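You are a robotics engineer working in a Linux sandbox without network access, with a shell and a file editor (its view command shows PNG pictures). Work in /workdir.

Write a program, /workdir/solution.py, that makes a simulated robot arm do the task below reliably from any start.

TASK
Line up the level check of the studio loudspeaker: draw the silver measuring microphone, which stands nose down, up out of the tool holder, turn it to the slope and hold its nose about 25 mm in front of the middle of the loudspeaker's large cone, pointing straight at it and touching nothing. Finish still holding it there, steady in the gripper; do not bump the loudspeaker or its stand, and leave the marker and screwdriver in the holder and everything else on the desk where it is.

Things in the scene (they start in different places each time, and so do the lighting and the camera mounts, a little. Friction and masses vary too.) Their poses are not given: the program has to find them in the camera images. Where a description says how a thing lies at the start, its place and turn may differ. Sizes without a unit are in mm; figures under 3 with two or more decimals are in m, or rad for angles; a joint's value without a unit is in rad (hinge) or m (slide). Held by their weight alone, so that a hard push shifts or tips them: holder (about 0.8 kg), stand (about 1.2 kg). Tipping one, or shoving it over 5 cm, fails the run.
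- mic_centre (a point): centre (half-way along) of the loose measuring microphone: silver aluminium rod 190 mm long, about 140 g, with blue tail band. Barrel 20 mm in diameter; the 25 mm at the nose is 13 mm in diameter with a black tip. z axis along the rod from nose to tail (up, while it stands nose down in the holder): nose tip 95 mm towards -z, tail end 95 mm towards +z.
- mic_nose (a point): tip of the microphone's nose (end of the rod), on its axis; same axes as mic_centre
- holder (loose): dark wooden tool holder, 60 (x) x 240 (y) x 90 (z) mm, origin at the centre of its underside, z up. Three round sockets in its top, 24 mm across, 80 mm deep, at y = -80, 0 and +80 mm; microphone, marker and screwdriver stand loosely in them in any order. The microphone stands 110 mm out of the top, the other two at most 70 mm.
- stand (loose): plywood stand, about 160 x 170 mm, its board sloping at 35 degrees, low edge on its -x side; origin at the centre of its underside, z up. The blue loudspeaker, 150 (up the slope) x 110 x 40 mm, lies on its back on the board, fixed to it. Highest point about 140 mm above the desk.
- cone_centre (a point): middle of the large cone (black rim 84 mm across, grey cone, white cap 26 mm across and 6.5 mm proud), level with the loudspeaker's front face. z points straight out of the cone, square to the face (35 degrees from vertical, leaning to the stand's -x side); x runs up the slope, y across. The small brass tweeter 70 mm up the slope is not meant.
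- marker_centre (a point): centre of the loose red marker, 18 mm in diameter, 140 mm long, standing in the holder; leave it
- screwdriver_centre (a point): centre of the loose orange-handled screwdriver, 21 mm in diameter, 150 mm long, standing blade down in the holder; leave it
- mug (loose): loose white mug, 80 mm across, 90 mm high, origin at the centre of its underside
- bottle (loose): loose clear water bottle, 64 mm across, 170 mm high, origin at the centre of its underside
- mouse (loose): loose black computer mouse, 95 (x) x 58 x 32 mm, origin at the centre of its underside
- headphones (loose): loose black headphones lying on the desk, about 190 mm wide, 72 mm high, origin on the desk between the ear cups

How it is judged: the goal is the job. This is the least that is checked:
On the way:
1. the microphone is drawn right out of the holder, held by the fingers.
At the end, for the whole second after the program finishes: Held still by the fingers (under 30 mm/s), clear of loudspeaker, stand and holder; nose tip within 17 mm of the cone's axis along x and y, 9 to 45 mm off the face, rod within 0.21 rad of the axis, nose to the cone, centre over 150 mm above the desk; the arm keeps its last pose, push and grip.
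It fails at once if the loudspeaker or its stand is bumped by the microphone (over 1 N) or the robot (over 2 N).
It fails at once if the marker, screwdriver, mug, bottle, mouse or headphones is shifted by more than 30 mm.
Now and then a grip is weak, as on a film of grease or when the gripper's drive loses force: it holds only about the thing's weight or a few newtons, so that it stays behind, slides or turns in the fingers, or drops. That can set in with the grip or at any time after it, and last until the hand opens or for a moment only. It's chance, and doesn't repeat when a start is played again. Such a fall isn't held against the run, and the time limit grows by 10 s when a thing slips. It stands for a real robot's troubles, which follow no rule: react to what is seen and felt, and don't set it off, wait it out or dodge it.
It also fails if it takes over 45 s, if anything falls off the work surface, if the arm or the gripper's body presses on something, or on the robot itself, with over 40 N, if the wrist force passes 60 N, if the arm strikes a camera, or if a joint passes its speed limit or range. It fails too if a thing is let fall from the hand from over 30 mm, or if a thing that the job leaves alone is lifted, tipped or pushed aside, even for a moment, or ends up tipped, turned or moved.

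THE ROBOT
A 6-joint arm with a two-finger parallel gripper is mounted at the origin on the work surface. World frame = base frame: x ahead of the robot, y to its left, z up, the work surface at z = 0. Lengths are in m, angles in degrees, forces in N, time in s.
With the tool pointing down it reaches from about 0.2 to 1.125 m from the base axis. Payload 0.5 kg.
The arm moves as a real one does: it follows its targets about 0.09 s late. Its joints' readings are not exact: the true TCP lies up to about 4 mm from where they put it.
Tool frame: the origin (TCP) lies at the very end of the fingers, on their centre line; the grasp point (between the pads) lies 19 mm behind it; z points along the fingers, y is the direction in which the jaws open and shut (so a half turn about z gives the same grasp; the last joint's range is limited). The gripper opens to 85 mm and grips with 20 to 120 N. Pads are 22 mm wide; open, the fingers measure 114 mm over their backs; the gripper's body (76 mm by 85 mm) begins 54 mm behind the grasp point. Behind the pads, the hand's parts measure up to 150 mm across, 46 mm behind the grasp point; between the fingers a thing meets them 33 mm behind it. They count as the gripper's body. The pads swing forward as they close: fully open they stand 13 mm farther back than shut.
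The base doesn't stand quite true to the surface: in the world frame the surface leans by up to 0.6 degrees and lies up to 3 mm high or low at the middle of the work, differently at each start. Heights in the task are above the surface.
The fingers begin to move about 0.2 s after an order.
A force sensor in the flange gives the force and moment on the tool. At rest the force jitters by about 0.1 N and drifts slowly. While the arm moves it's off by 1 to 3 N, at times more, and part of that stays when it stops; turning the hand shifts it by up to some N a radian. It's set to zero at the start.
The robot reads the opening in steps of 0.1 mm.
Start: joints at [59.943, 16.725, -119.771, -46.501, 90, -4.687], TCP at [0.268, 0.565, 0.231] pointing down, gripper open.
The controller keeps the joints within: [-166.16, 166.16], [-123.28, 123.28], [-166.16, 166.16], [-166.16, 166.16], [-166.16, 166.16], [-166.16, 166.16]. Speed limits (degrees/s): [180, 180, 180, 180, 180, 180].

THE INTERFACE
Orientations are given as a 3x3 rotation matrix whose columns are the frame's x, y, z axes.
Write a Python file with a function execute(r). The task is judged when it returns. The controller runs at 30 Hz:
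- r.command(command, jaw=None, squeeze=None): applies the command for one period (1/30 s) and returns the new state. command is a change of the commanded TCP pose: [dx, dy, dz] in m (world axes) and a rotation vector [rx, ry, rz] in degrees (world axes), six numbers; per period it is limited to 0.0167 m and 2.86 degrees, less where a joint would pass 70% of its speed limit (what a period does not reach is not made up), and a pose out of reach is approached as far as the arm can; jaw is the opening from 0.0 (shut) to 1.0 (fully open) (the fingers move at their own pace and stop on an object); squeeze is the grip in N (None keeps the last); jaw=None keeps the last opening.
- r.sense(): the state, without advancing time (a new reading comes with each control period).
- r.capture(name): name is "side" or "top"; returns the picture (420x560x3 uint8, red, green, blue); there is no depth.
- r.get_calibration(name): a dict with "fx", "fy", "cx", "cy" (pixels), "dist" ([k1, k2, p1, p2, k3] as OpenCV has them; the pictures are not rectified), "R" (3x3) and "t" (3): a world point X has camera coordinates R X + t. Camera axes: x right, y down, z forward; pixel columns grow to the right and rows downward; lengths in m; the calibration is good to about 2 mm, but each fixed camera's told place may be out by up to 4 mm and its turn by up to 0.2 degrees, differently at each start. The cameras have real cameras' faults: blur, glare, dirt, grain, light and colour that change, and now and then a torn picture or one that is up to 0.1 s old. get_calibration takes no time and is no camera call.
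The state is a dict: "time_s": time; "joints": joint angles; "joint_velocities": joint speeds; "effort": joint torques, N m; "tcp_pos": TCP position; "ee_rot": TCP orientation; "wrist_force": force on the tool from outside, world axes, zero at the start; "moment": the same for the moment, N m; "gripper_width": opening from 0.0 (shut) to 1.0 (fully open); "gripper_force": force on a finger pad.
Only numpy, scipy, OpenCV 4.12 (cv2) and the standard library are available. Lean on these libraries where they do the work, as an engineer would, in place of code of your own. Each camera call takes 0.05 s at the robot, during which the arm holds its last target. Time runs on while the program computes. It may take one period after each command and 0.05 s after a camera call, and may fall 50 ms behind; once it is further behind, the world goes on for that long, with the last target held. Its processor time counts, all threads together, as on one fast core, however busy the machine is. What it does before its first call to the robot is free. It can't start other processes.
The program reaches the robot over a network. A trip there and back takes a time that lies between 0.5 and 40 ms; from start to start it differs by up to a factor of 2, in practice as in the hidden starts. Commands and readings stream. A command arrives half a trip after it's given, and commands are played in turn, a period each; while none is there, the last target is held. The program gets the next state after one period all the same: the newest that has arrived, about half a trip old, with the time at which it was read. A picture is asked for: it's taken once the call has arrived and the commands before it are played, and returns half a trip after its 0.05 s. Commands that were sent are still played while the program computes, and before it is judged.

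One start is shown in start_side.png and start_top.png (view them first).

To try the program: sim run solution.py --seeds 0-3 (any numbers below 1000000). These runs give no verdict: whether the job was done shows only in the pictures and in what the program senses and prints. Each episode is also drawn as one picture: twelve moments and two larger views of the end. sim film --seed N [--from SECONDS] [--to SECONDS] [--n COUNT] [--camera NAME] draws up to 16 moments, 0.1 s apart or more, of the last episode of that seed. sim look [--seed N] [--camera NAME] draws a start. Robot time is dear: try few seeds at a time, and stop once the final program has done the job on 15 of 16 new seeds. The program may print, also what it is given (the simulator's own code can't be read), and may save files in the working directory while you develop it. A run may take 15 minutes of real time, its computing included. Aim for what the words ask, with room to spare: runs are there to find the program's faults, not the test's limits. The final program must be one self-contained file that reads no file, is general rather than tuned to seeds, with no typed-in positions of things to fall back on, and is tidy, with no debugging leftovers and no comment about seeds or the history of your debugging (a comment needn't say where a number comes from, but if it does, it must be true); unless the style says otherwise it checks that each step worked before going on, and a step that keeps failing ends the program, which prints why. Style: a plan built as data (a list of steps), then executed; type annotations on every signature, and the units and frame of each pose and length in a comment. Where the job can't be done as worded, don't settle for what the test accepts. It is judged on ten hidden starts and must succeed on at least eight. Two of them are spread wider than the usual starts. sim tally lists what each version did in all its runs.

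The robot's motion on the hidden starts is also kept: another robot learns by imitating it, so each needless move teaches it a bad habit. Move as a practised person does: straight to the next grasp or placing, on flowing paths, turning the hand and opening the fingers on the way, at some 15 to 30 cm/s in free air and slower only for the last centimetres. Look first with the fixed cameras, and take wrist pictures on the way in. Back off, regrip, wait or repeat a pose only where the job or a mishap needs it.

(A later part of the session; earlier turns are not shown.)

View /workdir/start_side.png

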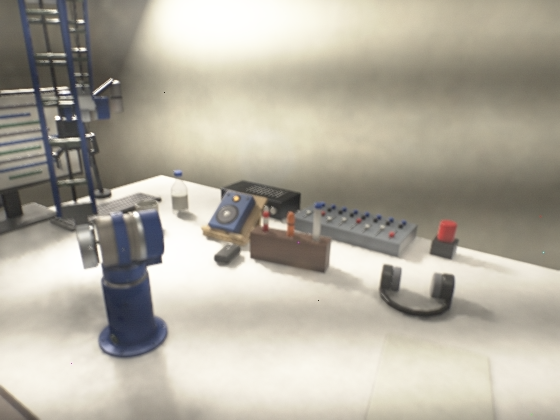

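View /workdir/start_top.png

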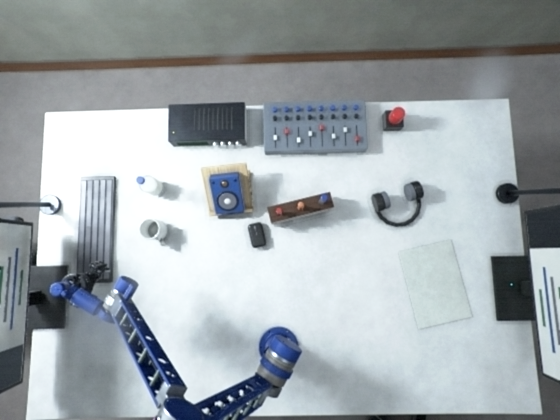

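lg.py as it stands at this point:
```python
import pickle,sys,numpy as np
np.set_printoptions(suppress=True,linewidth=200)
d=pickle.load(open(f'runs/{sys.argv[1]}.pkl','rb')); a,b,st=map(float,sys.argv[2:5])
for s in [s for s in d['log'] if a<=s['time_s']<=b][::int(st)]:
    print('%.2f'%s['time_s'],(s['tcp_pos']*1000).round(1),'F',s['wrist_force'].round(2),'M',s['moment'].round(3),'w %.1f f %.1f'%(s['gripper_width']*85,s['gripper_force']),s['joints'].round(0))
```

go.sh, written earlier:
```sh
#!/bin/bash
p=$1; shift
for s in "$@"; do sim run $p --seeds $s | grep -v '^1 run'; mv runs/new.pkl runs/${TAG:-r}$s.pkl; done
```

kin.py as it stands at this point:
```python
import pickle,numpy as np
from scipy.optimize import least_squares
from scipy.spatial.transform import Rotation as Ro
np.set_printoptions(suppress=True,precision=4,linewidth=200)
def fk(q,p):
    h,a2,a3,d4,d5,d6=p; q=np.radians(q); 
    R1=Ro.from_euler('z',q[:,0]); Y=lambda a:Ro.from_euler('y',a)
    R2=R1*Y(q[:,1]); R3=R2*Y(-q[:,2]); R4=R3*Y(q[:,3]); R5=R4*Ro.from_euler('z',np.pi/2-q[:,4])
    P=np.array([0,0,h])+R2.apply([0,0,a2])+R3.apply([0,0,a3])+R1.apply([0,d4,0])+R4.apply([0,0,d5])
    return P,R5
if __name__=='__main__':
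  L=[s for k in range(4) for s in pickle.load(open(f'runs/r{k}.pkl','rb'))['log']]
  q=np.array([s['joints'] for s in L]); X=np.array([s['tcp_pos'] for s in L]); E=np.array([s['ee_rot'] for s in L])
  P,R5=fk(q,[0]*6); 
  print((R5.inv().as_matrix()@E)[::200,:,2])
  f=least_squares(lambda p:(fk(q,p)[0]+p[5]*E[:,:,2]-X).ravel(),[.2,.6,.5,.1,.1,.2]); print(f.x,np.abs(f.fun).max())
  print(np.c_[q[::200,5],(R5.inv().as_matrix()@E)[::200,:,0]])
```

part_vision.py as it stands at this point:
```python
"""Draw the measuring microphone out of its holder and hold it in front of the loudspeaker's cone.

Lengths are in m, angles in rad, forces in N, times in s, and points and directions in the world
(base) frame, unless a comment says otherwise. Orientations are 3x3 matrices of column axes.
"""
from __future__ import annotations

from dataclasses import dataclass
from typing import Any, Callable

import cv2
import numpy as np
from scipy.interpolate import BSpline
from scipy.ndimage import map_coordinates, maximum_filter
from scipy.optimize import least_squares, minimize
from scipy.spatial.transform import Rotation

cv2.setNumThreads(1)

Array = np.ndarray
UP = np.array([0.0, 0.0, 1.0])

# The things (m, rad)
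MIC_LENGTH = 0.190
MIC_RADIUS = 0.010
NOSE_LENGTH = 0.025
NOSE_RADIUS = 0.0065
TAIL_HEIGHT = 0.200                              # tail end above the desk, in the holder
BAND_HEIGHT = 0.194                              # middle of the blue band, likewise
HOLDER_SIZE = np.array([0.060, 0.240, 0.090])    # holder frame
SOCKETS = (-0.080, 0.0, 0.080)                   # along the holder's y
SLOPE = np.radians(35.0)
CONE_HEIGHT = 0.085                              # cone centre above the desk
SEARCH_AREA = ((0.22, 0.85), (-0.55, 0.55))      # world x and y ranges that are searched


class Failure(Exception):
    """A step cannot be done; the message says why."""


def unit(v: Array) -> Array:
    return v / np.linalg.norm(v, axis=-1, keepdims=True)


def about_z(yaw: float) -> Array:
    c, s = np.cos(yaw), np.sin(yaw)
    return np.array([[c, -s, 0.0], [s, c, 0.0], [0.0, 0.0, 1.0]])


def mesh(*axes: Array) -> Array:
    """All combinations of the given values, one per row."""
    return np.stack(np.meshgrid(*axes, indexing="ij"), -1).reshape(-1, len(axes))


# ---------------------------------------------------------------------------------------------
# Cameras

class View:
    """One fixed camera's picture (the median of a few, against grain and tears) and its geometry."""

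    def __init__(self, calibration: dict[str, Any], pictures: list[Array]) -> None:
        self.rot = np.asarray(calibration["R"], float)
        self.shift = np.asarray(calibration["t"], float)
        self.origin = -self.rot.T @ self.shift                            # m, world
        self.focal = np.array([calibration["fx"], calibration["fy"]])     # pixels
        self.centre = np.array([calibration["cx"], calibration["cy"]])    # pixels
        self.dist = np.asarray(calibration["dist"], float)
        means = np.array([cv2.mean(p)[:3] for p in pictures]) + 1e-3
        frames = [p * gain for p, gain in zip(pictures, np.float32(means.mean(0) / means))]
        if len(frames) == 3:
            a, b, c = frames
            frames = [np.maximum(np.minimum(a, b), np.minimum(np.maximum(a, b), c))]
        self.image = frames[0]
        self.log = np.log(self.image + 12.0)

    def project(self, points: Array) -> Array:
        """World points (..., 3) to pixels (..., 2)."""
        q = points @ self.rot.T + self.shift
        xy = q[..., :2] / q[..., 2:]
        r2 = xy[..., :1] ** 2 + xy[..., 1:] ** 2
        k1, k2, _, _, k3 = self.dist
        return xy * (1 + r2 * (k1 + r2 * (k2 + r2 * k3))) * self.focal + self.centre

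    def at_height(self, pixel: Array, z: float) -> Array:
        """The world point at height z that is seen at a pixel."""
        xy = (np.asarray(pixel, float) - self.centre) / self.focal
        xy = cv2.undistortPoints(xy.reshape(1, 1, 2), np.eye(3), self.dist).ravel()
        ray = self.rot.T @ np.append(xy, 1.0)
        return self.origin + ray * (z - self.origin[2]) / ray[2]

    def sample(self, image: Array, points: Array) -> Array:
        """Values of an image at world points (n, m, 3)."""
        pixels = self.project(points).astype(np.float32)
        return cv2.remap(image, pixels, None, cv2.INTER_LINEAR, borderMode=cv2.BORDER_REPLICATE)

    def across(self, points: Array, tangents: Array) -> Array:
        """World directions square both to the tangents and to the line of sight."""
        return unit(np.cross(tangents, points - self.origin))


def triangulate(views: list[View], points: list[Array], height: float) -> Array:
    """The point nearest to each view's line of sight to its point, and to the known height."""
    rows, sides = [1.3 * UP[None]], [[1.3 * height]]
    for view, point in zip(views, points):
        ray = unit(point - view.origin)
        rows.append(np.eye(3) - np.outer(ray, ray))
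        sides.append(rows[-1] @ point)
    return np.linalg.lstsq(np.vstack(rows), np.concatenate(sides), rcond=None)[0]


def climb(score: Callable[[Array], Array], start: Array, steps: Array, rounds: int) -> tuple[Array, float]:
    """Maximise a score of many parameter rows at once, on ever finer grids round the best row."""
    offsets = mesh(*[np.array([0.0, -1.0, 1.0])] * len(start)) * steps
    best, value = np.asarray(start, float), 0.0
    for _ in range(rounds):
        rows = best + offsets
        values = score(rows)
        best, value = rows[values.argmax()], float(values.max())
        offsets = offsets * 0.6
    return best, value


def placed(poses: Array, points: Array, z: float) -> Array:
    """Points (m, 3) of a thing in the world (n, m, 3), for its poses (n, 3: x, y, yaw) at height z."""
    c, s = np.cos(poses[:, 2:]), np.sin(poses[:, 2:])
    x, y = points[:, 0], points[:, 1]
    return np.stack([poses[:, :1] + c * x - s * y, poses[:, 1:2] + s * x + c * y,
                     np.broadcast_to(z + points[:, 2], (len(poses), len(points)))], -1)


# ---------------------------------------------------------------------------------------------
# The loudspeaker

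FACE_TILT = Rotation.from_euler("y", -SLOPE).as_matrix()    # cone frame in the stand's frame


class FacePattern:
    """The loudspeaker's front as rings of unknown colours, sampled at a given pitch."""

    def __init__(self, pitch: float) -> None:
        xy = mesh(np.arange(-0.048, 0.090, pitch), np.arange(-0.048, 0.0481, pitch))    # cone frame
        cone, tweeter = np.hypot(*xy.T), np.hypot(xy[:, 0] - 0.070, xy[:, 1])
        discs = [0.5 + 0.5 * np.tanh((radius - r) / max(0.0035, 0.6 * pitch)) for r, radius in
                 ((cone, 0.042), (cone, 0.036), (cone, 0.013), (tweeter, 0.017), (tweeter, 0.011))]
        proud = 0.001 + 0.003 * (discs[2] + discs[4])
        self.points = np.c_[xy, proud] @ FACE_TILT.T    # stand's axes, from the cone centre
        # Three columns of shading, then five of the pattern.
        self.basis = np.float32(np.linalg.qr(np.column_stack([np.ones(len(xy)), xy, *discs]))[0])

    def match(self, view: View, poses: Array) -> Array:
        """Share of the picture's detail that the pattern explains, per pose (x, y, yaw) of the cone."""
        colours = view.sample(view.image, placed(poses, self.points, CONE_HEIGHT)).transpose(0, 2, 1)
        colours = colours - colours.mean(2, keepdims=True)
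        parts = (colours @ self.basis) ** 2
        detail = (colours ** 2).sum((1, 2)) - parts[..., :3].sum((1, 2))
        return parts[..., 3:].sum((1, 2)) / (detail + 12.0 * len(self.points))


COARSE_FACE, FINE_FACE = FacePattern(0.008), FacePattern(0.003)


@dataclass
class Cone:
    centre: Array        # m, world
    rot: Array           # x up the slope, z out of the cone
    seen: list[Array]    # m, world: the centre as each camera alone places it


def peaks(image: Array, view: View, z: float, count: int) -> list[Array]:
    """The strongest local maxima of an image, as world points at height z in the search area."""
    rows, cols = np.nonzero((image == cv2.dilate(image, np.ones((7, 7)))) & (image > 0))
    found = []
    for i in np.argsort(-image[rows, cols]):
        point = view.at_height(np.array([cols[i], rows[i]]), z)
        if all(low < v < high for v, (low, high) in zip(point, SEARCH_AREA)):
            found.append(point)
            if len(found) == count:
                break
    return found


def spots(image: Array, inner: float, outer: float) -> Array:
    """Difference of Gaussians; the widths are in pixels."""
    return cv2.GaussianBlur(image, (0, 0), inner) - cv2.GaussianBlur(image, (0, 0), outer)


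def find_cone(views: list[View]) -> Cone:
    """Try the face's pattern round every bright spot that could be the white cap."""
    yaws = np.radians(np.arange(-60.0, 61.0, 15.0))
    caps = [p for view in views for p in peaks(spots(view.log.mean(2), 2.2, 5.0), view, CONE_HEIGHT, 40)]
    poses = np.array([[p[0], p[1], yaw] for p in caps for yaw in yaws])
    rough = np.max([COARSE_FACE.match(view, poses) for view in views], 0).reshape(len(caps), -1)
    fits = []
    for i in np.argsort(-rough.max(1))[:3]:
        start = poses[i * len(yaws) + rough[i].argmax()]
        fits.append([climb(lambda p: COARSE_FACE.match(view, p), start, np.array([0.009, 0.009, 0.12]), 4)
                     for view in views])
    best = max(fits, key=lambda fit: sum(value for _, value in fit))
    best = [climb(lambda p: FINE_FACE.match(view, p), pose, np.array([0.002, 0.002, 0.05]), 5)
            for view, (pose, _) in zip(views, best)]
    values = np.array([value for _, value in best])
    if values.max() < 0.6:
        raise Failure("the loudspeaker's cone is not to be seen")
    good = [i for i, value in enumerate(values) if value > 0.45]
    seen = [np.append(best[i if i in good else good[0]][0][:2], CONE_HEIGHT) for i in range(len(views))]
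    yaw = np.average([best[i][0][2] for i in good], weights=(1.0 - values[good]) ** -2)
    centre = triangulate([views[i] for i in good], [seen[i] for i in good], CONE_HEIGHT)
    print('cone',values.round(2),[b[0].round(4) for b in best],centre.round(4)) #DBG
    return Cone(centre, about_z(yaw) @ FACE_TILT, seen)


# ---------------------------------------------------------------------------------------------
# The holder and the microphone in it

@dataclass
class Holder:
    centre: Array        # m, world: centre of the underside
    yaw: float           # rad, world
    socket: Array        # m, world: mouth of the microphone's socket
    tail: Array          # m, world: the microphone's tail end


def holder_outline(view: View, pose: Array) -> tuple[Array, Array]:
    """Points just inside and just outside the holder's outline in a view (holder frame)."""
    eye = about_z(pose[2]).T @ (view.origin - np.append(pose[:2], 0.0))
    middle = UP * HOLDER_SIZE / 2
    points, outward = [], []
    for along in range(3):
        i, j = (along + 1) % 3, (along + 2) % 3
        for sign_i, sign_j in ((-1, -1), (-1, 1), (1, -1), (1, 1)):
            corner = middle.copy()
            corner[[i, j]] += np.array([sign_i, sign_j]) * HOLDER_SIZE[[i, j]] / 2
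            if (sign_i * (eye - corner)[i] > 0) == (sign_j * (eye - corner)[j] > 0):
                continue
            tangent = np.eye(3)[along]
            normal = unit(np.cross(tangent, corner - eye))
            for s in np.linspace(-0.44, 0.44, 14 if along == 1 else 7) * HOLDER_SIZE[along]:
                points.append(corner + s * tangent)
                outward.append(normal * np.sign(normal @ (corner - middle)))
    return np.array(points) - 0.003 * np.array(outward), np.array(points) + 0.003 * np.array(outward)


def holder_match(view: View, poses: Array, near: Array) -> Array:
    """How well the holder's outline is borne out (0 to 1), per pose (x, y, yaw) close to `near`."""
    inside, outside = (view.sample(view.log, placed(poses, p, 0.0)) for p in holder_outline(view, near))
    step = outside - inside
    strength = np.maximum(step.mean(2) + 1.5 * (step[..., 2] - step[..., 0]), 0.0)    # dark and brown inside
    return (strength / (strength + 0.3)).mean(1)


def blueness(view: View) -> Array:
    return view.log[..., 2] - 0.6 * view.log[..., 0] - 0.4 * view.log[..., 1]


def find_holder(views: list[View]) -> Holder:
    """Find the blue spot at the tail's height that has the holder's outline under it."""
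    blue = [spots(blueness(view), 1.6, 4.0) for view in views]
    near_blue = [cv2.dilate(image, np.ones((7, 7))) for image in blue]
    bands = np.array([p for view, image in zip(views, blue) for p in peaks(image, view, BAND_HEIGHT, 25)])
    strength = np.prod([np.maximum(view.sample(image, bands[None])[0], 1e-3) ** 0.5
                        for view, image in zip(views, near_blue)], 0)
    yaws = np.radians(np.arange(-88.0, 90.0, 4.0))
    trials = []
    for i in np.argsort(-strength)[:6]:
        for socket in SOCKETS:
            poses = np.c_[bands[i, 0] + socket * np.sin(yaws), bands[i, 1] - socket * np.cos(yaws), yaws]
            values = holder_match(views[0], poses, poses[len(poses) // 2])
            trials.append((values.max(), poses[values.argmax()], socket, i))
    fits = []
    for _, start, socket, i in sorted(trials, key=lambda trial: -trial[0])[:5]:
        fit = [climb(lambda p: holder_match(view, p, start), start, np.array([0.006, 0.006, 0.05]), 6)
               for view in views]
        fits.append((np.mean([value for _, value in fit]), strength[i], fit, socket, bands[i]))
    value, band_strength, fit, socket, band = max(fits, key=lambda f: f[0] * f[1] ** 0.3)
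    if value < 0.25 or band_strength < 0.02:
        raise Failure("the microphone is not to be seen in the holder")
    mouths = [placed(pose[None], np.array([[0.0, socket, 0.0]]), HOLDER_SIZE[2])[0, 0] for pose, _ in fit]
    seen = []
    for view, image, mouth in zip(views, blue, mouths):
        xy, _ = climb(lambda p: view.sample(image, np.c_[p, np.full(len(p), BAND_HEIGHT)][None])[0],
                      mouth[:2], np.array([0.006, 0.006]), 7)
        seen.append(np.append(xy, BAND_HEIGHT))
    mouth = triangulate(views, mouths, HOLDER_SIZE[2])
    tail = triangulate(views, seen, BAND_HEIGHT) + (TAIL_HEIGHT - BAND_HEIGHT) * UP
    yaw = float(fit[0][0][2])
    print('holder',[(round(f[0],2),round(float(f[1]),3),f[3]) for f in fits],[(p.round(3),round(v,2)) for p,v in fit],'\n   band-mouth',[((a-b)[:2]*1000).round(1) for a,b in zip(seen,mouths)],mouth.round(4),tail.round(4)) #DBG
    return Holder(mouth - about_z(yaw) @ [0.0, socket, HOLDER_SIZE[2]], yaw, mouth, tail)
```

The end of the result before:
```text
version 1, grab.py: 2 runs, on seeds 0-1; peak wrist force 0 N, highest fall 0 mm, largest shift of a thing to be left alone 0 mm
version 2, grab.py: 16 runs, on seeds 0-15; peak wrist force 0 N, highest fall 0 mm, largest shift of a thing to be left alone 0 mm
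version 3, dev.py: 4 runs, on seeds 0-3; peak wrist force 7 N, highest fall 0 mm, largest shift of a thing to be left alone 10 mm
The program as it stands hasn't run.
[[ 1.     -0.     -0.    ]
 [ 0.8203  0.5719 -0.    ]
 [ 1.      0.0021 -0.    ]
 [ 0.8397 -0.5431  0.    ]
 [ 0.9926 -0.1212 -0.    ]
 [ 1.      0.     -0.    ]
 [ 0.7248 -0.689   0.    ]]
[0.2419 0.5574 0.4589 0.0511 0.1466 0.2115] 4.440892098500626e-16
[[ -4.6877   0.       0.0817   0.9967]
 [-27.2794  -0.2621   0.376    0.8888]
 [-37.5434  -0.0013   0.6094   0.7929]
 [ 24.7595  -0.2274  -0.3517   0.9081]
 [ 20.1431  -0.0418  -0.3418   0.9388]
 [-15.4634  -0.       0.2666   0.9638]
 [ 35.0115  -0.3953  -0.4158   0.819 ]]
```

```bash
cd /workdir; cat > ik.py <<'E'
import pickle,numpy as np,sys
from scipy.spatial.transform import Rotation as Ro
np.set_printoptions(suppress=True,precision=2,linewidth=200)
H,A2,A3,D4,D5,D6=0.2419,0.5574,0.4589,0.0511,0.1466,0.2115
def ik(p,R):
    w=p-D6*R[:,2]; r=np.hypot(*w[:2]); q1=np.arctan2(w[1],w[0])-np.arcsin(D4/r)
    R1=Ro.from_euler('z',q1).as_matrix(); z=R1.T@R[:,2]; w=R1.T@w
    th=np.arctan2(-z[2],z[0]); q5=np.pi/2-np.arcsin(z[1])
    u,v=w[0]-D5*np.sin(th),w[2]-D5*np.cos(th)-H
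    e=np.arccos((u*u+v*v-A2**2-A3**2)/(2*A2*A3)); q2=np.arctan2(u,v)-np.arctan2(A3*np.sin(e),A2+A3*np.cos(e))
    x=(R1@Ro.from_euler('YZ',[th,np.pi/2-q5]).as_matrix()).T@R[:,0]
    return np.degrees([q1,q2,-e,th-q2-e,q5,np.arctan2(-x[1],x[2])]),(u,v+H)
if __name__=='__main__':
  d=pickle.load(open(f'runs/{sys.argv[1]}.pkl','rb')); L=d['log']; p=L[0]['tcp_pos'].copy(); R=L[0]['ee_rot']; Q=[];PP=[]
  for s in L:
    p=p+s['cmd'][:3]; R=Ro.from_rotvec(s['cmd'][3:],degrees=True).as_matrix()@R; Q.append(ik(p,R)[0]);PP.append(p)
  for i,s in enumerate(L):
    if float(sys.argv[2])<s['time_s']<float(sys.argv[3]) and i%2==0: print('%.2f'%s['time_s'],'v',(Q[i-3]-Q[i-4])[:4]*30,'err',(s['joints']-Q[i-3])[:5],'tcp',(s['tcp_pos']-PP[i-3])*1000,s['effort'][:4])
  D=np.diag([1.,-1,-1])
  for x in (.42,.45,.47,.5):
    for y in (.05,.1,.2):
      o=[]
      for yaw in(-.4,0,.4):
        C=Ro.from_euler('ZY',[yaw,-np.radians(35)]).as_matrix(); q,e=ik(np.array([x,y,.085])+C[:,2]*.173,C@D); o.append([q[2],q[3],*e])
      print(x,y,np.ravel(o))
E
python3 ik.py r2 2.8 7
```

```text
2.85 v [-22.34   9.39   9.26  -0.21] err [ 0.35 -0.96 -0.34 -0.01 -0.  ] tcp [-5.1   2.    7.44] [-5.58 -4.64 14.05 -0.84]
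2.92 v [-21.33  10.38   9.28  -1.18] err [ 0.33 -0.98 -0.33  0.06  0.  ] tcp [-5.17  1.93  7.62] [-5.45 -4.76 13.92 -1.33]
2.98 v [-20.21  11.41   9.02  -2.47] err [ 0.31 -1.   -0.33  0.2   0.  ] tcp [-5.48  1.73  7.64] [-5.31 -4.87 13.77 -2.42]
3.05 v [-18.93  12.55   8.36  -4.27] err [ 0.29 -1.02 -0.32  0.34  0.  ] tcp [-5.77  1.52  7.68] [-5.13 -5.1  13.75 -2.99]
3.12 v [-17.41  13.82   7.17  -6.73] err [ 0.26 -1.05 -0.3   0.35  0.  ] tcp [-5.47  1.45  8.24] [-4.83 -5.02 13.29 -2.88]
3.18 v [-15.47  15.25   5.24 -10.03] err [ 0.23 -1.04 -0.25  0.33 -0.03] tcp [-4.67  1.33  8.88] [-4.34 -3.44 12.91 -2.9 ]
3.25 v [-12.83  16.59   2.39 -14.21] err [ 0.2  -0.95 -0.14  0.3  -0.04] tcp [-3.32  1.3   8.89] [-3.71 -4.67 12.16 -2.88]
3.32 v [ -9.5   17.29  -1.01 -18.3 ] err [ 0.15 -0.8  -0.04  0.31 -0.05] tcp [-2.08  1.05  8.1 ] [-3.25 -7.21 11.54 -2.87]
3.38 v [ -6.15  16.96  -3.86 -20.82] err [ 0.09 -0.66  0.17  0.41 -0.05] tcp [-0.16  0.81  8.07] [-3.21 -9.5   6.76 -3.07]
3.45 v [ -3.61  15.94  -5.42 -21.36] err [ 0.04 -0.58  0.43  0.42 -0.05] tcp [2.49 0.81 9.28] [-3.47 -9.43  4.79 -2.83]
3.52 v [ -1.98  14.71  -5.92 -20.63] err [ 0.01 -0.53  0.52  0.43 -0.05] tcp [3.46 0.66 9.29] [-3.87 -9.96  5.48 -2.91]
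3.58 v [ -1.04  13.45  -5.75 -19.2 ] err [-0.   -0.49  0.51  0.43 -0.05] tcp [3.58 0.51 8.69] [ -4.19 -10.49   5.85  -2.95]
3.65 v [ -0.52  12.18  -5.24 -17.42] err [-0.01 -0.46  0.49  0.41 -0.05] tcp [3.57 0.49 8.12] [ -4.39 -10.85   5.86  -2.94]
3.72 v [ -0.24  10.84  -4.57 -15.41] err [-0.   -0.42  0.45  0.35 -0.05] tcp [3.52 0.53 7.54] [ -4.39 -10.69   5.37  -2.86]
3.78 v [ -0.1    9.41  -3.83 -13.25] err [ 0.01 -0.36  0.37  0.29 -0.05] tcp [2.96 0.51 6.36] [ -3.87 -11.31   5.51  -2.89]
3.85 v [ -0.03   7.87  -3.08 -10.95] err [ 0.01 -0.3   0.28  0.24 -0.05] tcp [2.22 0.38 4.96] [ -3.41 -11.99   5.62  -2.89]
3.92 v [-0.01  6.21 -2.34 -8.54] err [ 0.01 -0.23  0.2   0.19 -0.05] tcp [1.61 0.27 3.72] [ -3.   -12.5    5.58  -2.87]
3.98 v [-0.    4.42 -1.61 -6.03] err [ 0.01 -0.17  0.15  0.14 -0.05] tcp [1.23 0.17 2.76] [ -2.6  -12.89   5.5   -2.86]
4.05 v [-0.    2.52 -0.9  -3.42] err [ 0.01 -0.12  0.11  0.1  -0.05] tcp [0.97 0.12 2.02] [ -2.24 -13.23   5.46  -2.83]
4.12 v [-0.    0.51 -0.18 -0.7 ] err [ 0.01 -0.08  0.09  0.05 -0.07] tcp [0.84 0.01 1.43] [ -1.87 -12.9    5.37  -2.86]
4.18 v [0. 0. 0. 0.] err [ 0.01 -0.07  0.08  0.   -0.07] tcp [ 0.9 -0.   1.3] [ -1.49 -12.18   5.11  -2.84]
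4.25 v [0. 0. 0. 0.] err [ 0.01 -0.07  0.08 -0.01 -0.08] tcp [0.93 0.02 1.32] [ -1.13 -12.55   5.02  -2.81]
4.32 v [0. 0. 0. 0.] err [ 0.01 -0.07  0.08 -0.01 -0.07] tcp [0.94 0.02 1.33] [ -0.77 -12.68   4.9   -2.82]
4.38 v [0. 0. 0. 0.] err [ 0.01 -0.07  0.08 -0.01 -0.08] tcp [0.94 0.03 1.33] [ -0.39 -12.76   4.8   -2.84]
4.45 v [0. 0. 0. 0.] err [ 0.01 -0.07  0.08 -0.01 -0.08] tcp [0.94 0.03 1.33] [ -0.03 -12.8    4.69  -2.84]
4.52 v [0. 0. 0. 0.] err [ 0.01 -0.07  0.08 -0.01 -0.08] tcp [0.94 0.03 1.33] [  0.34 -12.86   4.57  -2.84]
4.58 v [0. 0. 0. 0.] err [ 0.01 -0.07  0.08 -0.01 -0.09] tcp [ 0.97 -0.03  1.35] [  0.7  -12.91   4.46  -2.84]
4.65 v [0. 0. 0. 0.] err [ 0.01 -0.07  0.09 -0.04 -0.15] tcp [ 1.21 -0.2   1.51] [  1.09 -12.94   4.34  -2.48]
4.72 v [0. 0. 0. 0.] err [ 0.01 -0.07  0.08 -0.05 -0.15] tcp [ 1.18 -0.2   1.52] [  1.47 -12.92   4.22  -2.6 ]
4.78 v [0. 0. 0. 0.] err [ 0.01 -0.07  0.08 -0.05 -0.15] tcp [ 1.19 -0.21  1.51] [  1.81 -12.93   4.08  -2.58]
4.85 v [0. 0. 0. 0.] err [ 0.01 -0.07  0.08 -0.05 -0.15] tcp [ 1.2  -0.21  1.51] [  2.21 -12.93   3.95  -2.58]
4.92 v [0. 0. 0. 0.] err [ 0.01 -0.07  0.08 -0.05 -0.15] tcp [ 1.21 -0.22  1.52] [  2.6  -12.93   3.82  -2.6 ]
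4.98 v [0. 0. 0. 0.] err [ 0.01 -0.07  0.08 -0.05 -0.15] tcp [ 1.14 -0.23  1.49] [  2.97 -12.94   4.12  -2.59]
5.05 v [0. 0. 0. 0.] err [ 0.01 -0.07  0.07 -0.05 -0.15] tcp [ 1.13 -0.23  1.5 ] [  3.34 -14.06   3.98  -2.48]
5.12 v [ 0.   -3.01  1.07  4.08] err [ 0.01  0.03  0.04 -0.19 -0.15] tcp [ 1.12 -0.21  0.39] [  3.71 -32.58   6.39   0.08]
5.18 v [ -0.   -13.19   4.94  18.13] err [ 0.01  0.51 -0.26 -0.32 -0.15] tcp [-1.97 -0.93 -7.15] [  4.07 -44.61  13.03  -0.63]
5.25 v [  0.   -19.97   8.34  28.31] err [ 0.01  0.87 -0.61 -0.37 -0.14] tcp [ -5.45  -1.62 -13.93] [  4.08 -43.35  16.07  -1.04]
5.32 v [  0.   -23.37  11.21  34.58] err [ 0.01  1.04 -0.76 -0.56 -0.14] tcp [ -5.96  -1.77 -16.68] [  4.07 -38.92  14.87  -0.64]
5.38 v [  0.   -23.65  13.15  36.8 ] err [ 0.01  1.06 -0.78 -0.66 -0.14] tcp [ -5.31  -1.63 -17.02] [  4.07 -34.44  14.3   -0.82]
5.45 v [  0.   -21.28  13.61  34.88] err [ 0.01  0.99 -0.76 -0.72 -0.14] tcp [ -4.38  -1.41 -16.09] [  4.09 -30.65  13.67  -0.81]
5.52 v [  0.   -16.73  12.06  28.79] err [ 0.01  0.86 -0.71 -0.71 -0.14] tcp [ -3.52  -1.22 -14.4 ] [  4.08 -27.26  12.93  -0.89]
5.58 v [  0.   -10.38   8.17  18.55] err [ 0.01  0.7  -0.62 -0.64 -0.14] tcp [ -2.76  -1.04 -12.04] [  4.09 -24.08  12.02  -1.  ]
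5.65 v [ 0.   -2.3   1.89  4.19] err [ 0.01  0.49 -0.45 -0.42 -0.14] tcp [-2.13 -0.89 -8.68] [  4.45 -25.    12.45  -0.98]
5.89 v [0. 0. 0. 0.] err [ 0.02  0.21 -0.16 -0.04 -0.14] tcp [-1.08 -0.63 -3.81] [  4.95 -31.25  14.68  -1.01]
5.96 v [0. 0. 0. 0.] err [ 0.05  0.14 -0.09 -0.04 -0.11] tcp [-0.67 -0.02 -2.45] [  4.37 -31.54  14.6   -0.98]
6.03 v [ 0.17 -1.48  0.24  0.43] err [ 0.07  0.1  -0.05 -0.03 -0.14] tcp [-0.4   0.38 -1.61] [  4.49 -32.72  14.81  -1.03]
6.09 v [ 0.28 -3.51  0.36  0.9 ] err [ 0.08  0.1  -0.02 -0.02 -0.22] tcp [-0.3   0.8  -1.38] [  4.42 -33.5   14.89  -1.05]
6.16 v [ 0.06 -5.79 -0.19  1.06] err [ 0.09  0.11  0.01 -0.03 -0.41] tcp [-0.11  1.21 -1.19] [  4.11 -33.86  14.71  -1.05]
6.22 v [-0.54 -8.31 -1.58  0.68] err [ 0.11  0.12  0.08 -0.02 -0.79] tcp [ 0.46  1.51 -0.71] [  2.45 -34.32  12.68  -1.16]
6.29 v [ -1.53 -10.92  -3.89  -0.46] err [ 0.19  0.14  0.3  -0.01 -1.25] tcp [1.95 2.81 0.96] [ -1.75 -34.32   7.54  -1.35]
6.36 v [ -2.81 -13.38  -6.92  -2.42] err [ 0.35  0.15  0.56  0.11 -1.76] tcp [3.13 4.94 2.97] [ -6.37 -32.84   5.34  -2.54]
6.42 v [ -4.17 -15.51 -10.16  -4.86] err [ 0.45  0.15  0.59  0.25 -2.35] tcp [2.62 5.97 2.96] [ -6.45 -32.48   6.24  -3.32]
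6.49 v [ -5.55 -17.28 -13.32  -7.53] err [ 0.47  0.16  0.53  0.22 -3.  ] tcp [2.24 6.02 2.42] [ -6.21 -31.95   6.61  -3.22]
6.56 v [ -6.9  -18.74 -16.21 -10.2 ] err [ 0.46  0.17  0.49  0.25 -3.67] tcp [1.93 5.77 1.89] [ -5.66 -31.39   7.01  -3.33]
6.62 v [ -8.24 -19.95 -18.76 -12.74] err [ 0.47  0.18  0.51  0.3  -4.36] tcp [2.01 5.76 1.84] [ -5.75 -30.62   6.82  -3.32]
6.69 v [ -9.59 -20.95 -20.98 -15.11] err [ 0.48  0.19  0.55  0.33 -5.06] tcp [2.28 5.87 2.06] [ -5.85 -29.75   6.7   -3.33]
6.76 v [-10.97 -21.76 -22.87 -17.29] err [ 0.5   0.2   0.59  0.37 -5.74] tcp [2.49 6.01 2.26] [ -5.95 -28.9    6.72  -3.35]
6.83 v [-12.4  -22.4  -24.47 -19.31] err [ 0.53  0.2   0.61  0.4  -6.38] tcp [2.66 6.15 2.4 ] [ -6.06 -28.01   6.77  -3.4 ]
6.89 v [-13.9  -22.87 -25.8  -21.17] err [ 0.55  0.2   0.64  0.44 -6.98] tcp [2.81 6.25 2.54] [ -6.16 -27.1    6.79  -3.42]
6.96 v [-15.5  -23.17 -26.87 -22.89] err [ 0.58  0.21  0.65  0.47 -7.49] tcp [2.95 6.37 2.65] [ -6.28 -26.12   6.83  -3.46]
0.42 0.05 [-167.   -113.47    0.12    0.33 -174.9  -144.68    0.08    0.32 -171.35 -114.97    0.08    0.34]
0.42 0.1 [-163.2  -102.82    0.15    0.34 -171.8  -135.51    0.1     0.32 -172.39 -127.61    0.08    0.33]
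0.42 0.2 [-154.37  -85.86    0.21    0.36 -163.83 -116.78    0.15    0.33 -168.62 -131.33    0.12    0.32]
0.45 0.05 [-163.89 -112.74    0.15    0.33 -170.06 -134.      0.11    0.32 -167.8  -114.47    0.11    0.33]
0.45 0.1 [-160.56 -103.94    0.17    0.34 -167.91 -129.64    0.12    0.32 -168.29 -122.79    0.12    0.32]
0.45 0.2 [-152.36  -88.28    0.23    0.36 -161.12 -116.23    0.17    0.32 -165.03 -126.61    0.15    0.32]
0.47 0.05 [-161.76 -112.02    0.17    0.33 -167.33 -129.99    0.13    0.32 -165.41 -113.72    0.13    0.33]
0.47 0.1 [-158.68 -104.19    0.19    0.34 -165.46 -126.8     0.14    0.32 -165.73 -120.46    0.14    0.32]
0.47 0.2 [-150.88  -89.45    0.25    0.35 -159.23 -115.6     0.19    0.32 -162.7  -124.07    0.17    0.32]
0.5 0.05 [-158.51 -110.71    0.19    0.33 -163.48 -125.55    0.16    0.32 -161.82 -112.32    0.17    0.33]
0.5 0.1 [-155.73 -104.05    0.21    0.34 -161.88 -123.29    0.17    0.32 -161.99 -117.53    0.17    0.32]
0.5 0.2 [-148.47  -90.65    0.27    0.35 -156.29 -114.39    0.22    0.32 -159.24 -120.76    0.19    0.32]
```

```bash
cd /workdir; sed -i 's/q5=np.pi\/2-np.arcsin(z\[1\])/q5=np.pi\/2+np.arcsin(z[1])/; s/\[th,np.pi\/2-q5\]/[th,q5-np.pi\/2]/' ik.py; cat > t2.py <<'E'
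from ik import *
from scipy.optimize import least_squares
rows=[[] for _ in range(6)]
for k in range(4):
  L=pickle.load(open(f'runs/r{k}.pkl','rb'))['log']; p=L[0]['tcp_pos'].copy(); R=L[0]['ee_rot']; Q=[]
  for s in L:
    p=p+s['cmd'][:3]; R=Ro.from_rotvec(s['cmd'][3:],degrees=True).as_matrix()@R; Q.append(ik(p,R)[0])
  Q=np.array(Q); M=np.array([s['joints'] for s in L]); T=np.array([s['time_s'] for s in L])
  e=(Q[:-2]-M[2:]); v=np.gradient(Q,axis=0)[:-2]*30; a=np.gradient(v,axis=0)*30; I=np.cumsum(e-.0*v,0)/30
  vm=np.array([s['joint_velocities'] for s in L])[2:]
  print(k,np.abs(Q[-1]-M[-1]).max())
  for j in range(6):
    m=(np.abs(vm[:,j])>1.5)&(np.abs(v[:,j])>1.5)
    A=np.c_[np.sign(vm[:,j]),v[:,j],a[:,j],-I[:,j],Q[:-2,j]-Q[0,j],np.ones(len(e))][m]
    c=np.linalg.lstsq(A,e[m,j],rcond=None)[0]; print('  j',j+1,np.array2string(c,precision=4),np.std(A@c-e[m,j]).round(3))
  f=[(round(s['time_s'],1),round(s['gripper_force'])) for s in L[::8] if s['gripper_force']>0]; print(f)
D=np.diag([1.,-1,-1])
for x,y in ((.42,.05),(.42,-.05),(.45,.1),(.45,-.1),(.47,.1),(.47,-.1),(.5,.2),(.5,-.2)):
  for b in (0,20,30):
    o=[]
    for yaw in(-.4,0,.4):
      C=Ro.from_euler('ZY',[yaw,-np.radians(35)]).as_matrix(); oo=[]
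      for ph in(0,90,-90):
        R=C@Ro.from_euler('ZY',[ph,b],degrees=True).as_matrix()@D
        q,e=ik(np.array([x,y,.085])+C[:,2]*.192+R[:,2]*.019,R); oo.append(round(q[2]))
      o.append(oo)
    print(x,y,b,o)
E
python3 t2.py
```

```text
0 0.15133518885473052
  j 1 [ 0.3518  0.0477  0.0004 -0.5583 -0.0244  0.3773] 0.07
  j 2 [ 0.4646  0.0496 -0.0046  0.4728 -0.0066  0.4684] 0.12
  j 3 [ 0.2718  0.0526 -0.0015  0.7011  0.0446 -0.113 ] 0.076
  j 4 [ 0.2225  0.0446 -0.002   1.062   0.0556 -0.1631] 0.084
  j 5 [ 0.1794  0.04   -0.0014  2.7003  0.1559  1.405 ] 0.051
  j 6 [ 0.101   0.0441 -0.0016  0.006   0.003  -0.1461] 0.071
[(4.4, 58), (4.7, 58), (5.0, 58), (5.2, 58), (5.7, 58), (5.9, 58), (6.2, 58), (6.5, 58), (6.7, 58), (7.0, 58), (7.3, 58), (7.5, 58), (7.8, 58), (8.1, 58), (8.3, 58), (8.8, 58), (9.0, 58), (9.3, 58), (9.7, 58), (10.0, 58), (10.3, 58)]
1 0.05618046141316313
  j 1 [ 0.1508  0.0411 -0.0028  0.3741  0.0131  0.1094] 0.045
  j 2 [ 0.2685  0.0443 -0.0044  0.1037 -0.0304  0.0666] 0.162
  j 3 [0.2956 0.0408 0.0004 0.1923 0.0087 0.2501] 0.102
  j 4 [ 0.1774  0.037  -0.0012  1.4129  0.0664 -0.1334] 0.096
  j 5 [ 0.1617  0.034  -0.0018  1.3939  0.0668 -0.3797] 0.034
  j 6 [ 0.0603  0.0358 -0.0016  1.2354  0.0494 -0.0097] 0.025
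[(6.3, 0), (6.5, 59), (6.8, 59), (7.1, 58), (7.3, 58), (7.8, 18), (8.0, 18), (8.3, 18), (8.6, 61), (8.8, 61), (9.1, 61), (9.3, 61), (9.6, 61), (9.9, 61), (10.2, 61), (10.4, 61), (10.8, 61), (11.1, 61), (11.4, 61), (11.6, 61), (12.1, 61), (12.3, 61), (12.6, 61)]
2 0.1424973571991046
  j 1 [ 0.4544  0.0462  0.0016 -0.3984 -0.0155  0.4862] 0.062
  j 2 [ 0.3888  0.0509 -0.0041  0.3298 -0.0132  0.3638] 0.15
  j 3 [ 0.2839  0.0484 -0.0023  1.2517  0.0698 -0.2447] 0.076
  j 4 [ 0.1444  0.0457 -0.0018  1.4727  0.0778 -0.0865] 0.09
  j 5 [ 0.1588  0.0449 -0.0025  0.6909  0.0399  0.3998] 0.035
  j 6 [ 0.0799  0.0442 -0.0016 -0.0622 -0.0007 -0.1123] 0.055
[(4.7, 59), (5.0, 59), (5.2, 59), (5.5, 59), (6.0, 59), (6.2, 59), (6.5, 59), (6.8, 59), (7.0, 59), (7.3, 59), (7.6, 59), (7.8, 59), (8.1, 59), (8.4, 59), (8.6, 59), (8.9, 59), (9.3, 59), (9.6, 59), (9.9, 59), (10.1, 59), (10.6, 59), (10.8, 59)]
3 0.18050148917828324
  j 1 [ 0.146   0.0481 -0.0025  0.5679  0.0274  0.0752] 0.055
  j 2 [ 0.347   0.0472 -0.0042  0.1537 -0.022   0.1925] 0.164
  j 3 [0.2965 0.0488 0.0001 0.1954 0.0141 0.2017] 0.097
  j 4 [ 0.0217  0.0482 -0.0018  0.3222  0.021   0.0256] 0.092
  j 5 [ 0.1117  0.046  -0.0032 -1.1329 -0.069   0.1635] 0.064
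  j 6 [ 0.0724  0.0446 -0.002   0.0593  0.0032 -0.0905] 0.035
[(6.3, 59), (6.6, 59), (6.8, 59), (7.1, 59), (7.5, 59), (7.8, 59), (8.1, 59), (8.3, 59), (8.6, 59), (8.9, 59), (9.1, 59), (9.4, 59), (9.7, 59), (9.9, 59), (10.2, 59), (10.5, 59), (10.9, 59), (11.2, 59), (11.4, 59), (11.8, 59), (12.1, 59), (12.4, 59)]
0.42 0.05 0 [[-167, -167, -167], [-175, -175, -175], [-171, -171, -171]]
/workdir/ik.py:10: RuntimeWarning: invalid value encountered in arccos
  e=np.arccos((u*u+v*v-A2**2-A3**2)/(2*A2*A3)); q2=np.arctan2(u,v)-np.arctan2(A3*np.sin(e),A2+A3*np.cos(e))
Traceback (most recent call last):
  File "/workdir/t2.py", line 25, in <module>
    q,e=ik(np.array([x,y,.085])+C[:,2]*.192+R[:,2]*.019,R); oo.append(round(q[2]))
                                                                      ~~~~~^^^^^^
ValueError: cannot convert float NaN to integer
```

```bash
cd /workdir; cat > t3.py <<'E'
from ik import *
D=np.diag([1.,-1,-1])
for x,y in ((.42,.05),(.42,-.05),(.45,.1),(.45,-.1),(.47,.1),(.47,-.1),(.5,.2),(.5,-.2)):
  for b in (20,30):
    o=[]
    for yaw in(-.4,0,.4):
      C=Ro.from_euler('ZY',[yaw,-np.radians(35)]).as_matrix(); oo=[]
      for ph in(0,60,90,-60,-90):
        R=C@Ro.from_euler('ZY',[ph,b],degrees=True).as_matrix()@D
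        q,e=ik(np.array([x,y,.085])+C[:,2]*.192+R[:,2]*.019,R); oo.append(round(np.nan_to_num(q[2])))
      o.append(oo)
    print(x,y,b,o)
E
python3 t3.py 2>/dev/null; python3 lg.py r1 7.5 8.8 2
```

```text
0.42 0.05 20 [[-158, -156, -158, -169, -175], [-162, -165, -171, -167, -175], [-160, -170, 0, -159, -163]]
0.42 0.05 30 [[-154, -150, -153, -168, 0], [-156, -161, -168, -163, -173], [-155, -168, 0, -154, -157]]
0.42 -0.05 20 [[-161, -162, -166, -169, 0], [-161, -169, -177, -163, -168], [-158, -169, -176, -153, -155]]
0.42 -0.05 30 [[-156, -157, -162, -166, 0], [-156, -166, -175, -158, -163], [-154, -169, 0, -148, -149]]
0.45 0.1 20 [[-154, -150, -152, -163, -167], [-158, -160, -164, -165, -170], [-158, -165, -170, -159, -163]]
0.45 0.1 30 [[-150, -144, -147, -164, -170], [-152, -155, -161, -162, -171], [-153, -163, -169, -154, -159]]
0.45 -0.1 20 [[-158, -160, -164, -164, -170], [-157, -165, -170, -158, -162], [-153, -163, -167, -148, -149]]
0.45 -0.1 30 [[-153, -156, -162, -161, -170], [-152, -163, -170, -153, -158], [-150, -164, -170, -143, -144]]
0.47 0.1 20 [[-152, -149, -151, -161, -165], [-156, -158, -162, -162, -168], [-156, -163, -167, -157, -161]]
0.47 0.1 30 [[-148, -143, -145, -162, -167], [-151, -153, -159, -160, -168], [-151, -160, -167, -152, -157]]
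0.47 -0.1 20 [[-156, -158, -162, -162, -167], [-156, -163, -167, -157, -161], [-151, -161, -165, -147, -148]]
0.47 -0.1 30 [[-151, -154, -160, -160, -167], [-151, -161, -167, -151, -157], [-148, -162, -167, -141, -143]]
0.5 0.2 20 [[-143, -138, -139, -152, -155], [-149, -148, -151, -156, -159], [-150, -155, -158, -154, -158]]
0.5 0.2 30 [[-140, -133, -134, -153, -157], [-144, -144, -148, -155, -160], [-145, -152, -157, -150, -157]]
0.5 -0.2 20 [[-150, -154, -158, -155, -159], [-148, -156, -159, -147, -150], [-143, -152, -155, -137, -138]]
0.5 -0.2 30 [[-145, -151, -157, -151, -158], [-144, -155, -160, -142, -146], [-140, -153, -157, -131, -132]]
7.55 [ 602.1 -230.1  262.7] F [-5.25 -1.15 -1.74] M [-0.028  0.044 -0.029] w 18.5 f 58.3 [ -25.   16. -115.  -41.   90.  -39.]
7.62 [ 602.6 -230.2  264. ] F [-5.    0.18 -2.47] M [ 0.107  0.028 -0.018] w 18.5 f 59.0 [ -25.   16. -115.  -41.   90.  -39.]
7.68 [ 602.9 -230.4  265.8] F [-4.66 -1.68 -1.51] M [ 0.002  0.034 -0.012] w 19.2 f 22.6 [ -25.   16. -115.  -41.   90.  -39.]
7.75 [ 603.2 -230.2  268.7] F [-4.95 -1.93 -1.04] M [-0.009  0.022 -0.022] w 19.2 f 18.3 [ -25.   15. -115.  -41.   90.  -39.]
7.82 [ 603.2 -229.6  273. ] F [-5.72 -0.75 -0.57] M [-0.015  0.042 -0.027] w 19.2 f 17.9 [ -25.   15. -115.  -41.   90.  -39.]
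7.88 [ 602.9 -228.5  278.9] F [-4.77 -0.67 -2.65] M [-0.043  0.06  -0.022] w 19.2 f 17.9 [ -25.   15. -115.  -41.   91.  -38.]
7.95 [ 602.7 -227.4  286.8] F [-3.67 -0.63 -1.26] M [-0.021  0.06  -0.037] w 19.2 f 17.8 [ -25.   14. -115.  -41.   91.  -38.]
8.02 [ 601.7 -225.6  295.8] F [-5.08 -0.64 -0.09] M [-0.09   0.019 -0.026] w 19.2 f 17.8 [ -25.   13. -115.  -41.   91.  -38.]
8.08 [ 598.1 -220.7  302.7] F [-5.6  -1.34 -1.19] M [-0.068  0.093 -0.024] w 19.2 f 17.8 [ -25.   12. -116.  -41.   91.  -37.]
8.15 [ 593.7 -213.1  308.6] F [-4.52 -2.42 -1.47] M [-0.048  0.102 -0.033] w 19.2 f 17.8 [ -25.   11. -117.  -41.   92.  -36.]
8.22 [ 588.9 -203.9  314.4] F [-4.95 -0.09 -3.5 ] M [-0.028  0.111 -0.024] w 19.2 f 17.8 [ -25.   10. -118.  -42.   92.  -35.]
8.28 [ 583.9 -193.8  320.3] F [-6.47 -0.36 -0.78] M [-0.031  0.087 -0.041] w 19.2 f 17.8 [ -24.    8. -119.  -42.   93.  -34.]
8.35 [ 578.5 -182.6  325.9] F [-6.69 -0.9  -1.72] M [-0.035  0.134 -0.046] w 19.2 f 17.8 [ -23.    7. -120.  -43.   93.  -33.]
8.42 [ 572.6 -170.5  331. ] F [-5.21 -1.14 -0.13] M [-0.027  0.157 -0.023] w 18.5 f 60.7 [ -23.    6. -121.  -44.   93.  -32.]
8.48 [ 566.3 -157.5  335.7] F [-5.02 -0.26 -2.97] M [-0.025  0.189 -0.034] w 18.5 f 60.7 [ -22.    4. -123.  -45.   94.  -30.]
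8.55 [ 559.7 -143.7  339.9] F [-6.55 -0.02 -1.87] M [-0.03   0.188 -0.049] w 18.5 f 60.7 [ -21.    3. -124.  -47.   94.  -29.]
8.62 [ 552.7 -129.2  343.7] F [-5.63  0.24 -3.42] M [-0.025  0.244 -0.024] w 18.5 f 60.7 [ -20.    1. -126.  -48.   94.  -27.]
8.68 [ 545.5 -114.1  347. ] F [-5.91 -0.65 -3.28] M [-0.028  0.267 -0.028] w 18.5 f 60.7 [ -19.   -0. -127.  -50.   95.  -25.]
8.75 [538.1 -98.5 349.9] F [-5.78 -1.01 -2.09] M [-0.022  0.272 -0.025] w 18.5 f 60.7 [ -18.   -1. -129.  -52.   95.  -23.]
```

```bash
cd /workdir; cat > part_arm.py <<'E'


# ---------------------------------------------------------------------------------------------
# The arm

PERIOD = 1.0 / 30.0
FULL_OPENING = 0.085
PAD_DEPTH = 0.019       # grasp point behind the TCP
# Link lengths (m) and the joints' slack from friction (rad), fitted to the robot's readings.
SHOULDER, UPPER_ARM, FOREARM, SIDESTEP, WRIST, HAND = 0.2419, 0.5574, 0.4589, 0.0511, 0.1466, 0.2115
SLACK = np.radians([0.22, 0.32, 0.28, 0.15, 0.15, 0.07])
JOINT_RANGE = np.radians([166.16, 123.28, 166.16, 166.16, 166.16, 166.16])
FLANGE = np.array([[0.0, 0.0, 1.0], [0.0, -1.0, 0.0], [1.0, 0.0, 0.0]])    # tool axes in the wrist's
ACCELERATION = 0.7      # m/s^2
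TURN_RATE = 1.1         # rad/s


@dataclass
class Pose:
    pos: Array    # m
    rot: Array

    def __matmul__(self, other: Pose) -> Pose:
        return Pose(self.pos + self.rot @ other.pos, self.rot @ other.rot)

    def inverse(self) -> Pose:
        return Pose(-self.rot.T @ self.pos, self.rot.T)


def about_y(angle: float) -> Array:
    c, s = np.cos(angle), np.sin(angle)
    return np.array([[c, 0.0, s], [0.0, 1.0, 0.0], [-s, 0.0, c]])


def turn_between(a: Array, b: Array) -> Array:
    """Rotation vector (rad, world) that takes orientation a to b."""
    return Rotation.from_matrix(b @ a.T).as_rotvec()


def chain(q: Array) -> tuple[Array, Pose]:
    """Shoulder, elbow, the two wrist joints and the TCP (m, world), and the TCP's pose, at joints q."""
    base = about_z(q[0])
    upper, fore, wrist = (base @ about_y(a) for a in (q[1], q[1] - q[2], q[1] - q[2] + q[3]))
    tool = wrist @ about_z(q[4] - np.pi / 2) @ FLANGE @ about_z(q[5])
    points = np.cumsum([SHOULDER * UP, UPPER_ARM * upper[:, 2], FOREARM * fore[:, 2],
                        SIDESTEP * base[:, 1] + WRIST * wrist[:, 2], HAND * tool[:, 2]], 0)
    return points, Pose(points[-1], tool)


def joints_for(tcp: Pose) -> Array:
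    """Joint angles (rad) for a TCP pose in the world, elbow up as at the start."""
    centre = tcp.pos - HAND * tcp.rot[:, 2]
    q0 = np.arctan2(centre[1], centre[0]) - np.arcsin(min(SIDESTEP / np.hypot(*centre[:2]), 1.0))
    centre, rot = about_z(-q0) @ centre, about_z(-q0) @ tcp.rot
    pitch, swing = np.arctan2(-rot[2, 2], rot[0, 2]), np.arcsin(np.clip(rot[1, 2], -1.0, 1.0))
    out, up = centre[0] - WRIST * np.sin(pitch), centre[2] - WRIST * np.cos(pitch) - SHOULDER
    bend = np.arccos(np.clip((out ** 2 + up ** 2 - UPPER_ARM ** 2 - FOREARM ** 2) / (2 * UPPER_ARM * FOREARM), -1, 1))
    q1 = np.arctan2(out, up) - np.arctan2(FOREARM * np.sin(bend), UPPER_ARM + FOREARM * np.cos(bend))
    spin = (about_y(pitch) @ about_z(swing) @ FLANGE).T @ rot
    return np.array([q0, q1, -bend, pitch - q1 - bend, swing + np.pi / 2, np.arctan2(spin[1, 0], spin[0, 0])])


class Arm:
    """The robot, with the TCP pose that is wanted of it."""

    def __init__(self, robot: Any) -> None:
        self.robot = robot
        self.state = robot.sense()
        self.target = self.sent = self.tcp    # world
        self.joints = joints_for(self.target)
        self.heading = np.zeros(6)            # per joint, -1 to 1: the way it last moved

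    @property
    def tcp(self) -> Pose:
        """The measured TCP pose, world."""
        return Pose(np.array(self.state["tcp_pos"]), np.array(self.state["ee_rot"]))

    @property
    def opening(self) -> float:
        """Between the pads, m."""
        return self.state["gripper_width"] * FULL_OPENING

    def step(self, target: Pose, opening: float | None = None, squeeze: float | None = None) -> None:
        """One period towards a TCP pose (world), each joint led by its slack so that paths stay true."""
        joints = joints_for(target)
        self.heading = np.clip(self.heading + (joints - self.joints) / np.radians(0.04), -1.0, 1.0)
        lead = chain(joints + SLACK * self.heading)[1]
        move, turn = lead.pos - self.sent.pos, turn_between(self.sent.rot, lead.rot)
        share = 1.0 / max(1.0, np.linalg.norm(move) / 0.016, np.linalg.norm(turn) / 0.048)
        jaw = None if opening is None else opening / FULL_OPENING
        self.state = self.robot.command(np.r_[move, np.degrees(turn)] * share, jaw, squeeze)
        self.sent = Pose(self.sent.pos + share * move, Rotation.from_rotvec(share * turn).as_matrix() @ self.sent.rot)
        self.target, self.joints = target, joints

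    def look(self, count: int) -> list[View]:
        """The top and the side view, each from `count` (1 or 3) pictures."""
        views = [View(self.robot.get_calibration(name), [self.robot.capture(name) for _ in range(count)])
                 for name in ("top", "side")]
        self.state = self.robot.sense()
        return views


def ease(u: Array) -> Array:
    u = np.clip(u, 0.0, 1.0)
    return u * u * (3.0 - 2.0 * u)


def trajectory(start: Pose, via: list[Array], goal: Pose, speed: float,
               slow: tuple[float, float], straight: tuple[float, float]) -> list[Pose]:
    """One pose (world) per period along a spline with the control points `via`.

    `slow` are the lengths at the start and the end that are taken slowly, and `straight` those
    along which the orientation is kept.
    """
    controls = np.array([start.pos, *via, goal.pos])
    degree = min(2, len(controls) - 1)
    knots = np.r_[np.zeros(degree), np.linspace(0, 1, len(controls) - degree + 1), np.ones(degree)]
    points = BSpline(knots, controls, degree)(np.linspace(0, 1, 300))
    steps = np.linalg.norm(np.diff(points, axis=0), axis=1) + 1e-7
    s = np.r_[0.0, np.cumsum(steps)]
    turn = turn_between(start.rot, goal.rot)
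    scale = min(1.0, 0.7 * s[-1] / (sum(straight) + 1e-9))
    turned = ease((s - scale * straight[0]) / (s[-1] - scale * sum(straight)))
    curvature = np.linalg.norm(np.gradient(np.gradient(points, s, axis=0), s, axis=0), axis=1)
    limit = np.minimum.reduce([np.where((s < slow[0]) | (s > s[-1] - slow[1]), min(speed, 0.11), speed),
                               TURN_RATE / (np.linalg.norm(turn) * np.gradient(turned, s) + 1e-9),
                               np.sqrt(1.5 * ACCELERATION / (curvature + 1e-9))])
    limit[[0, -1]] = 0.0
    v = np.sqrt((limit[None] ** 2 + 2 * ACCELERATION * np.abs(s[:, None] - s[None])).min(1))
    t = np.r_[0.0, np.cumsum(2 * steps / (v[1:] + v[:-1]))]
    along = np.interp(np.arange(-3 * PERIOD, t[-1] + 4 * PERIOD, PERIOD), t, s)
    along = np.convolve(along, np.ones(4) / 4, "valid")[1:]
    rots = Rotation.from_rotvec(np.outer(np.interp(along, s, turned), turn)).as_matrix() @ start.rot
    return [Pose(p, rot) for p, rot in zip(np.stack([np.interp(along, s, c) for c in points.T], 1), rots)]
E
cat > part_try.py <<'E'

SLANT=np.radians(25); OVERHANG=.022
def in_hand(flip):
    R=about_y(SLANT)@np.diag([1.,-1,-1])@about_z(flip)
    return Pose((MIC_LENGTH-OVERHANG)*UP+PAD_DEPTH*R[:,2],R).inverse()
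def execute(r):
    a=Arm(r); V=a.look(3); c=find_cone(V); h=find_holder(V)
    best=[]
    for yaw in (h.yaw,h.yaw+np.pi):
      for flip in (0,np.pi):
        for roll in np.radians([90,-90,60,-60,120,-120,30,-30,0]):
            m=in_hand(flip); g=Pose(h.tail-MIC_LENGTH*UP,about_z(yaw)); e=Pose(c.centre+.025*c.rot[:,2],c.rot@about_z(roll))
            G,E=g@m.inverse(),e@m.inverse(); q=np.array([joints_for(G),joints_for(E)])
            mar=np.degrees((JOINT_RANGE-np.abs(q)).min())
            cost=np.linalg.norm(turn_between(a.target.rot,G.rot))+np.linalg.norm(turn_between(G.rot,E.rot))+3*abs(np.cos(roll))+.4*max(0,12-mar)
            best.append((cost,yaw,flip,roll,m,g,e,q))
    cost,yaw,flip,roll,m,g,e,q=min(best,key=lambda b:b[0]); print(cost,yaw,flip,roll,np.degrees(q).round())
    G=g@m.inverse()
    for p in trajectory(a.target,[a.target.pos+.2*(G.pos-a.target.pos)*[1,1,0]+.06*UP,G.pos+.13*UP,G.pos+.03*UP],G,.3,(0,.03),(0,.08)): a.step(p,.055)
    for i in range(3): a.step(G)
    F0,M0=a.state['wrist_force'],a.state['moment']; off=np.zeros(3)
    def give():
        F,M=a.state['wrist_force']-F0,a.state['moment']-M0; l=h.socket-(a.tcp.pos-.16*a.tcp.rot[:,2])
        f=np.array([M[1]+l[0]*F[2],-(M[0]-l[1]*F[2]),0])/l[2]; n=np.linalg.norm(f)
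        return f/(n+1e-9)*np.clip((n-.5)*.015,0,.025)*PERIOD
    for i in range(30):
        if a.opening<.028: off+=give()
        a.step(Pose(G.pos+off,G.rot),0.,60.)
        if a.state['gripper_force']>30: break
    n=c.rot[:,2]; w=Pose(e.pos+.04*n,e.rot); g=Pose(g.pos+off,g.rot); print('off',off); off=np.zeros(3)
    top=.23
    for p in trajectory(g,[g.pos+.03*UP,np.r_[g.pos[:2],top],np.r_[(w.pos+.06*n)[:2],top-.02]],w,.3,(.07,.01),(.13,.01)):
        if p.pos[2]<.1: off+=give(); o=off.copy()
        else: o*=.9
        a.step(Pose(p.pos+o,p.rot)@m.inverse())
    print('off',off)
    for i in range(4): a.step(a.target)
    a.look(1)
    for p in trajectory(w,[],e,.1,(0,0),(0,0)): a.step(p@m.inverse())
    for i in range(4): a.step(a.target)
    a.look(1); print(a.tcp.pos-a.target.pos, a.opening)
    import pickle; pickle.dump(dict(m=(m.pos,m.rot)),open('runs/m.pkl','wb'))
    for i in range(30): a.step(a.target)
    a.look(1)
E
python3 - <<'E'
import re
s=open('part_vision.py').read()
s=s.replace('''np.array([0.006, 0.006, 0.05]), 6)
''','''np.array([0.006, 0.006, 0.05]), 8)
''').replace('''        best, value = rows[values.argmax()], float(values.max())
        offsets = offsets * 0.6''','''        best, value = rows[values.argmax()], float(values.max())
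        offsets = offsets * (0.5 if values.argmax() == 0 else 0.7)''')
s=s.replace("    print('cone'","    #print('cone'").replace("    print('holder'","    #print('holder'")
open('part_vision.py','w').write(s)
E
cat part_vision.py part_arm.py > lib.py; python3 -c "
from lib import *
import pickle
L=pickle.load(open('runs/r0.pkl','rb'))['log']
for s in L[::90]:
  q=np.radians(s['joints']); p=chain(q)[1]; print(np.abs(p.pos-s['tcp_pos']).max(),np.abs(p.rot-s['ee_rot']).max(),np.abs(joints_for(p)-q).max())"
sed -i 's/mv runs\/new.pkl runs\/${TAG:-r}$s.pkl;/mv runs\/new.pkl runs\/${TAG:-r}$s.pkl; [ -f runs\/m.pkl ] \&\& mv runs\/m.pkl runs\/${TAG:-r}$s.m;/' go.sh
```

```text
4.8518100710437384e-05 7.777112287499222e-14 4.440892098500626e-16
5.068687013642936e-05 8.334999357373363e-14 4.440892098500626e-16
4.750387659946398e-05 8.586187316694804e-14 4.440892098500626e-16
4.823443509510694e-05 8.568146192544646e-14 4.440892098500626e-16
```

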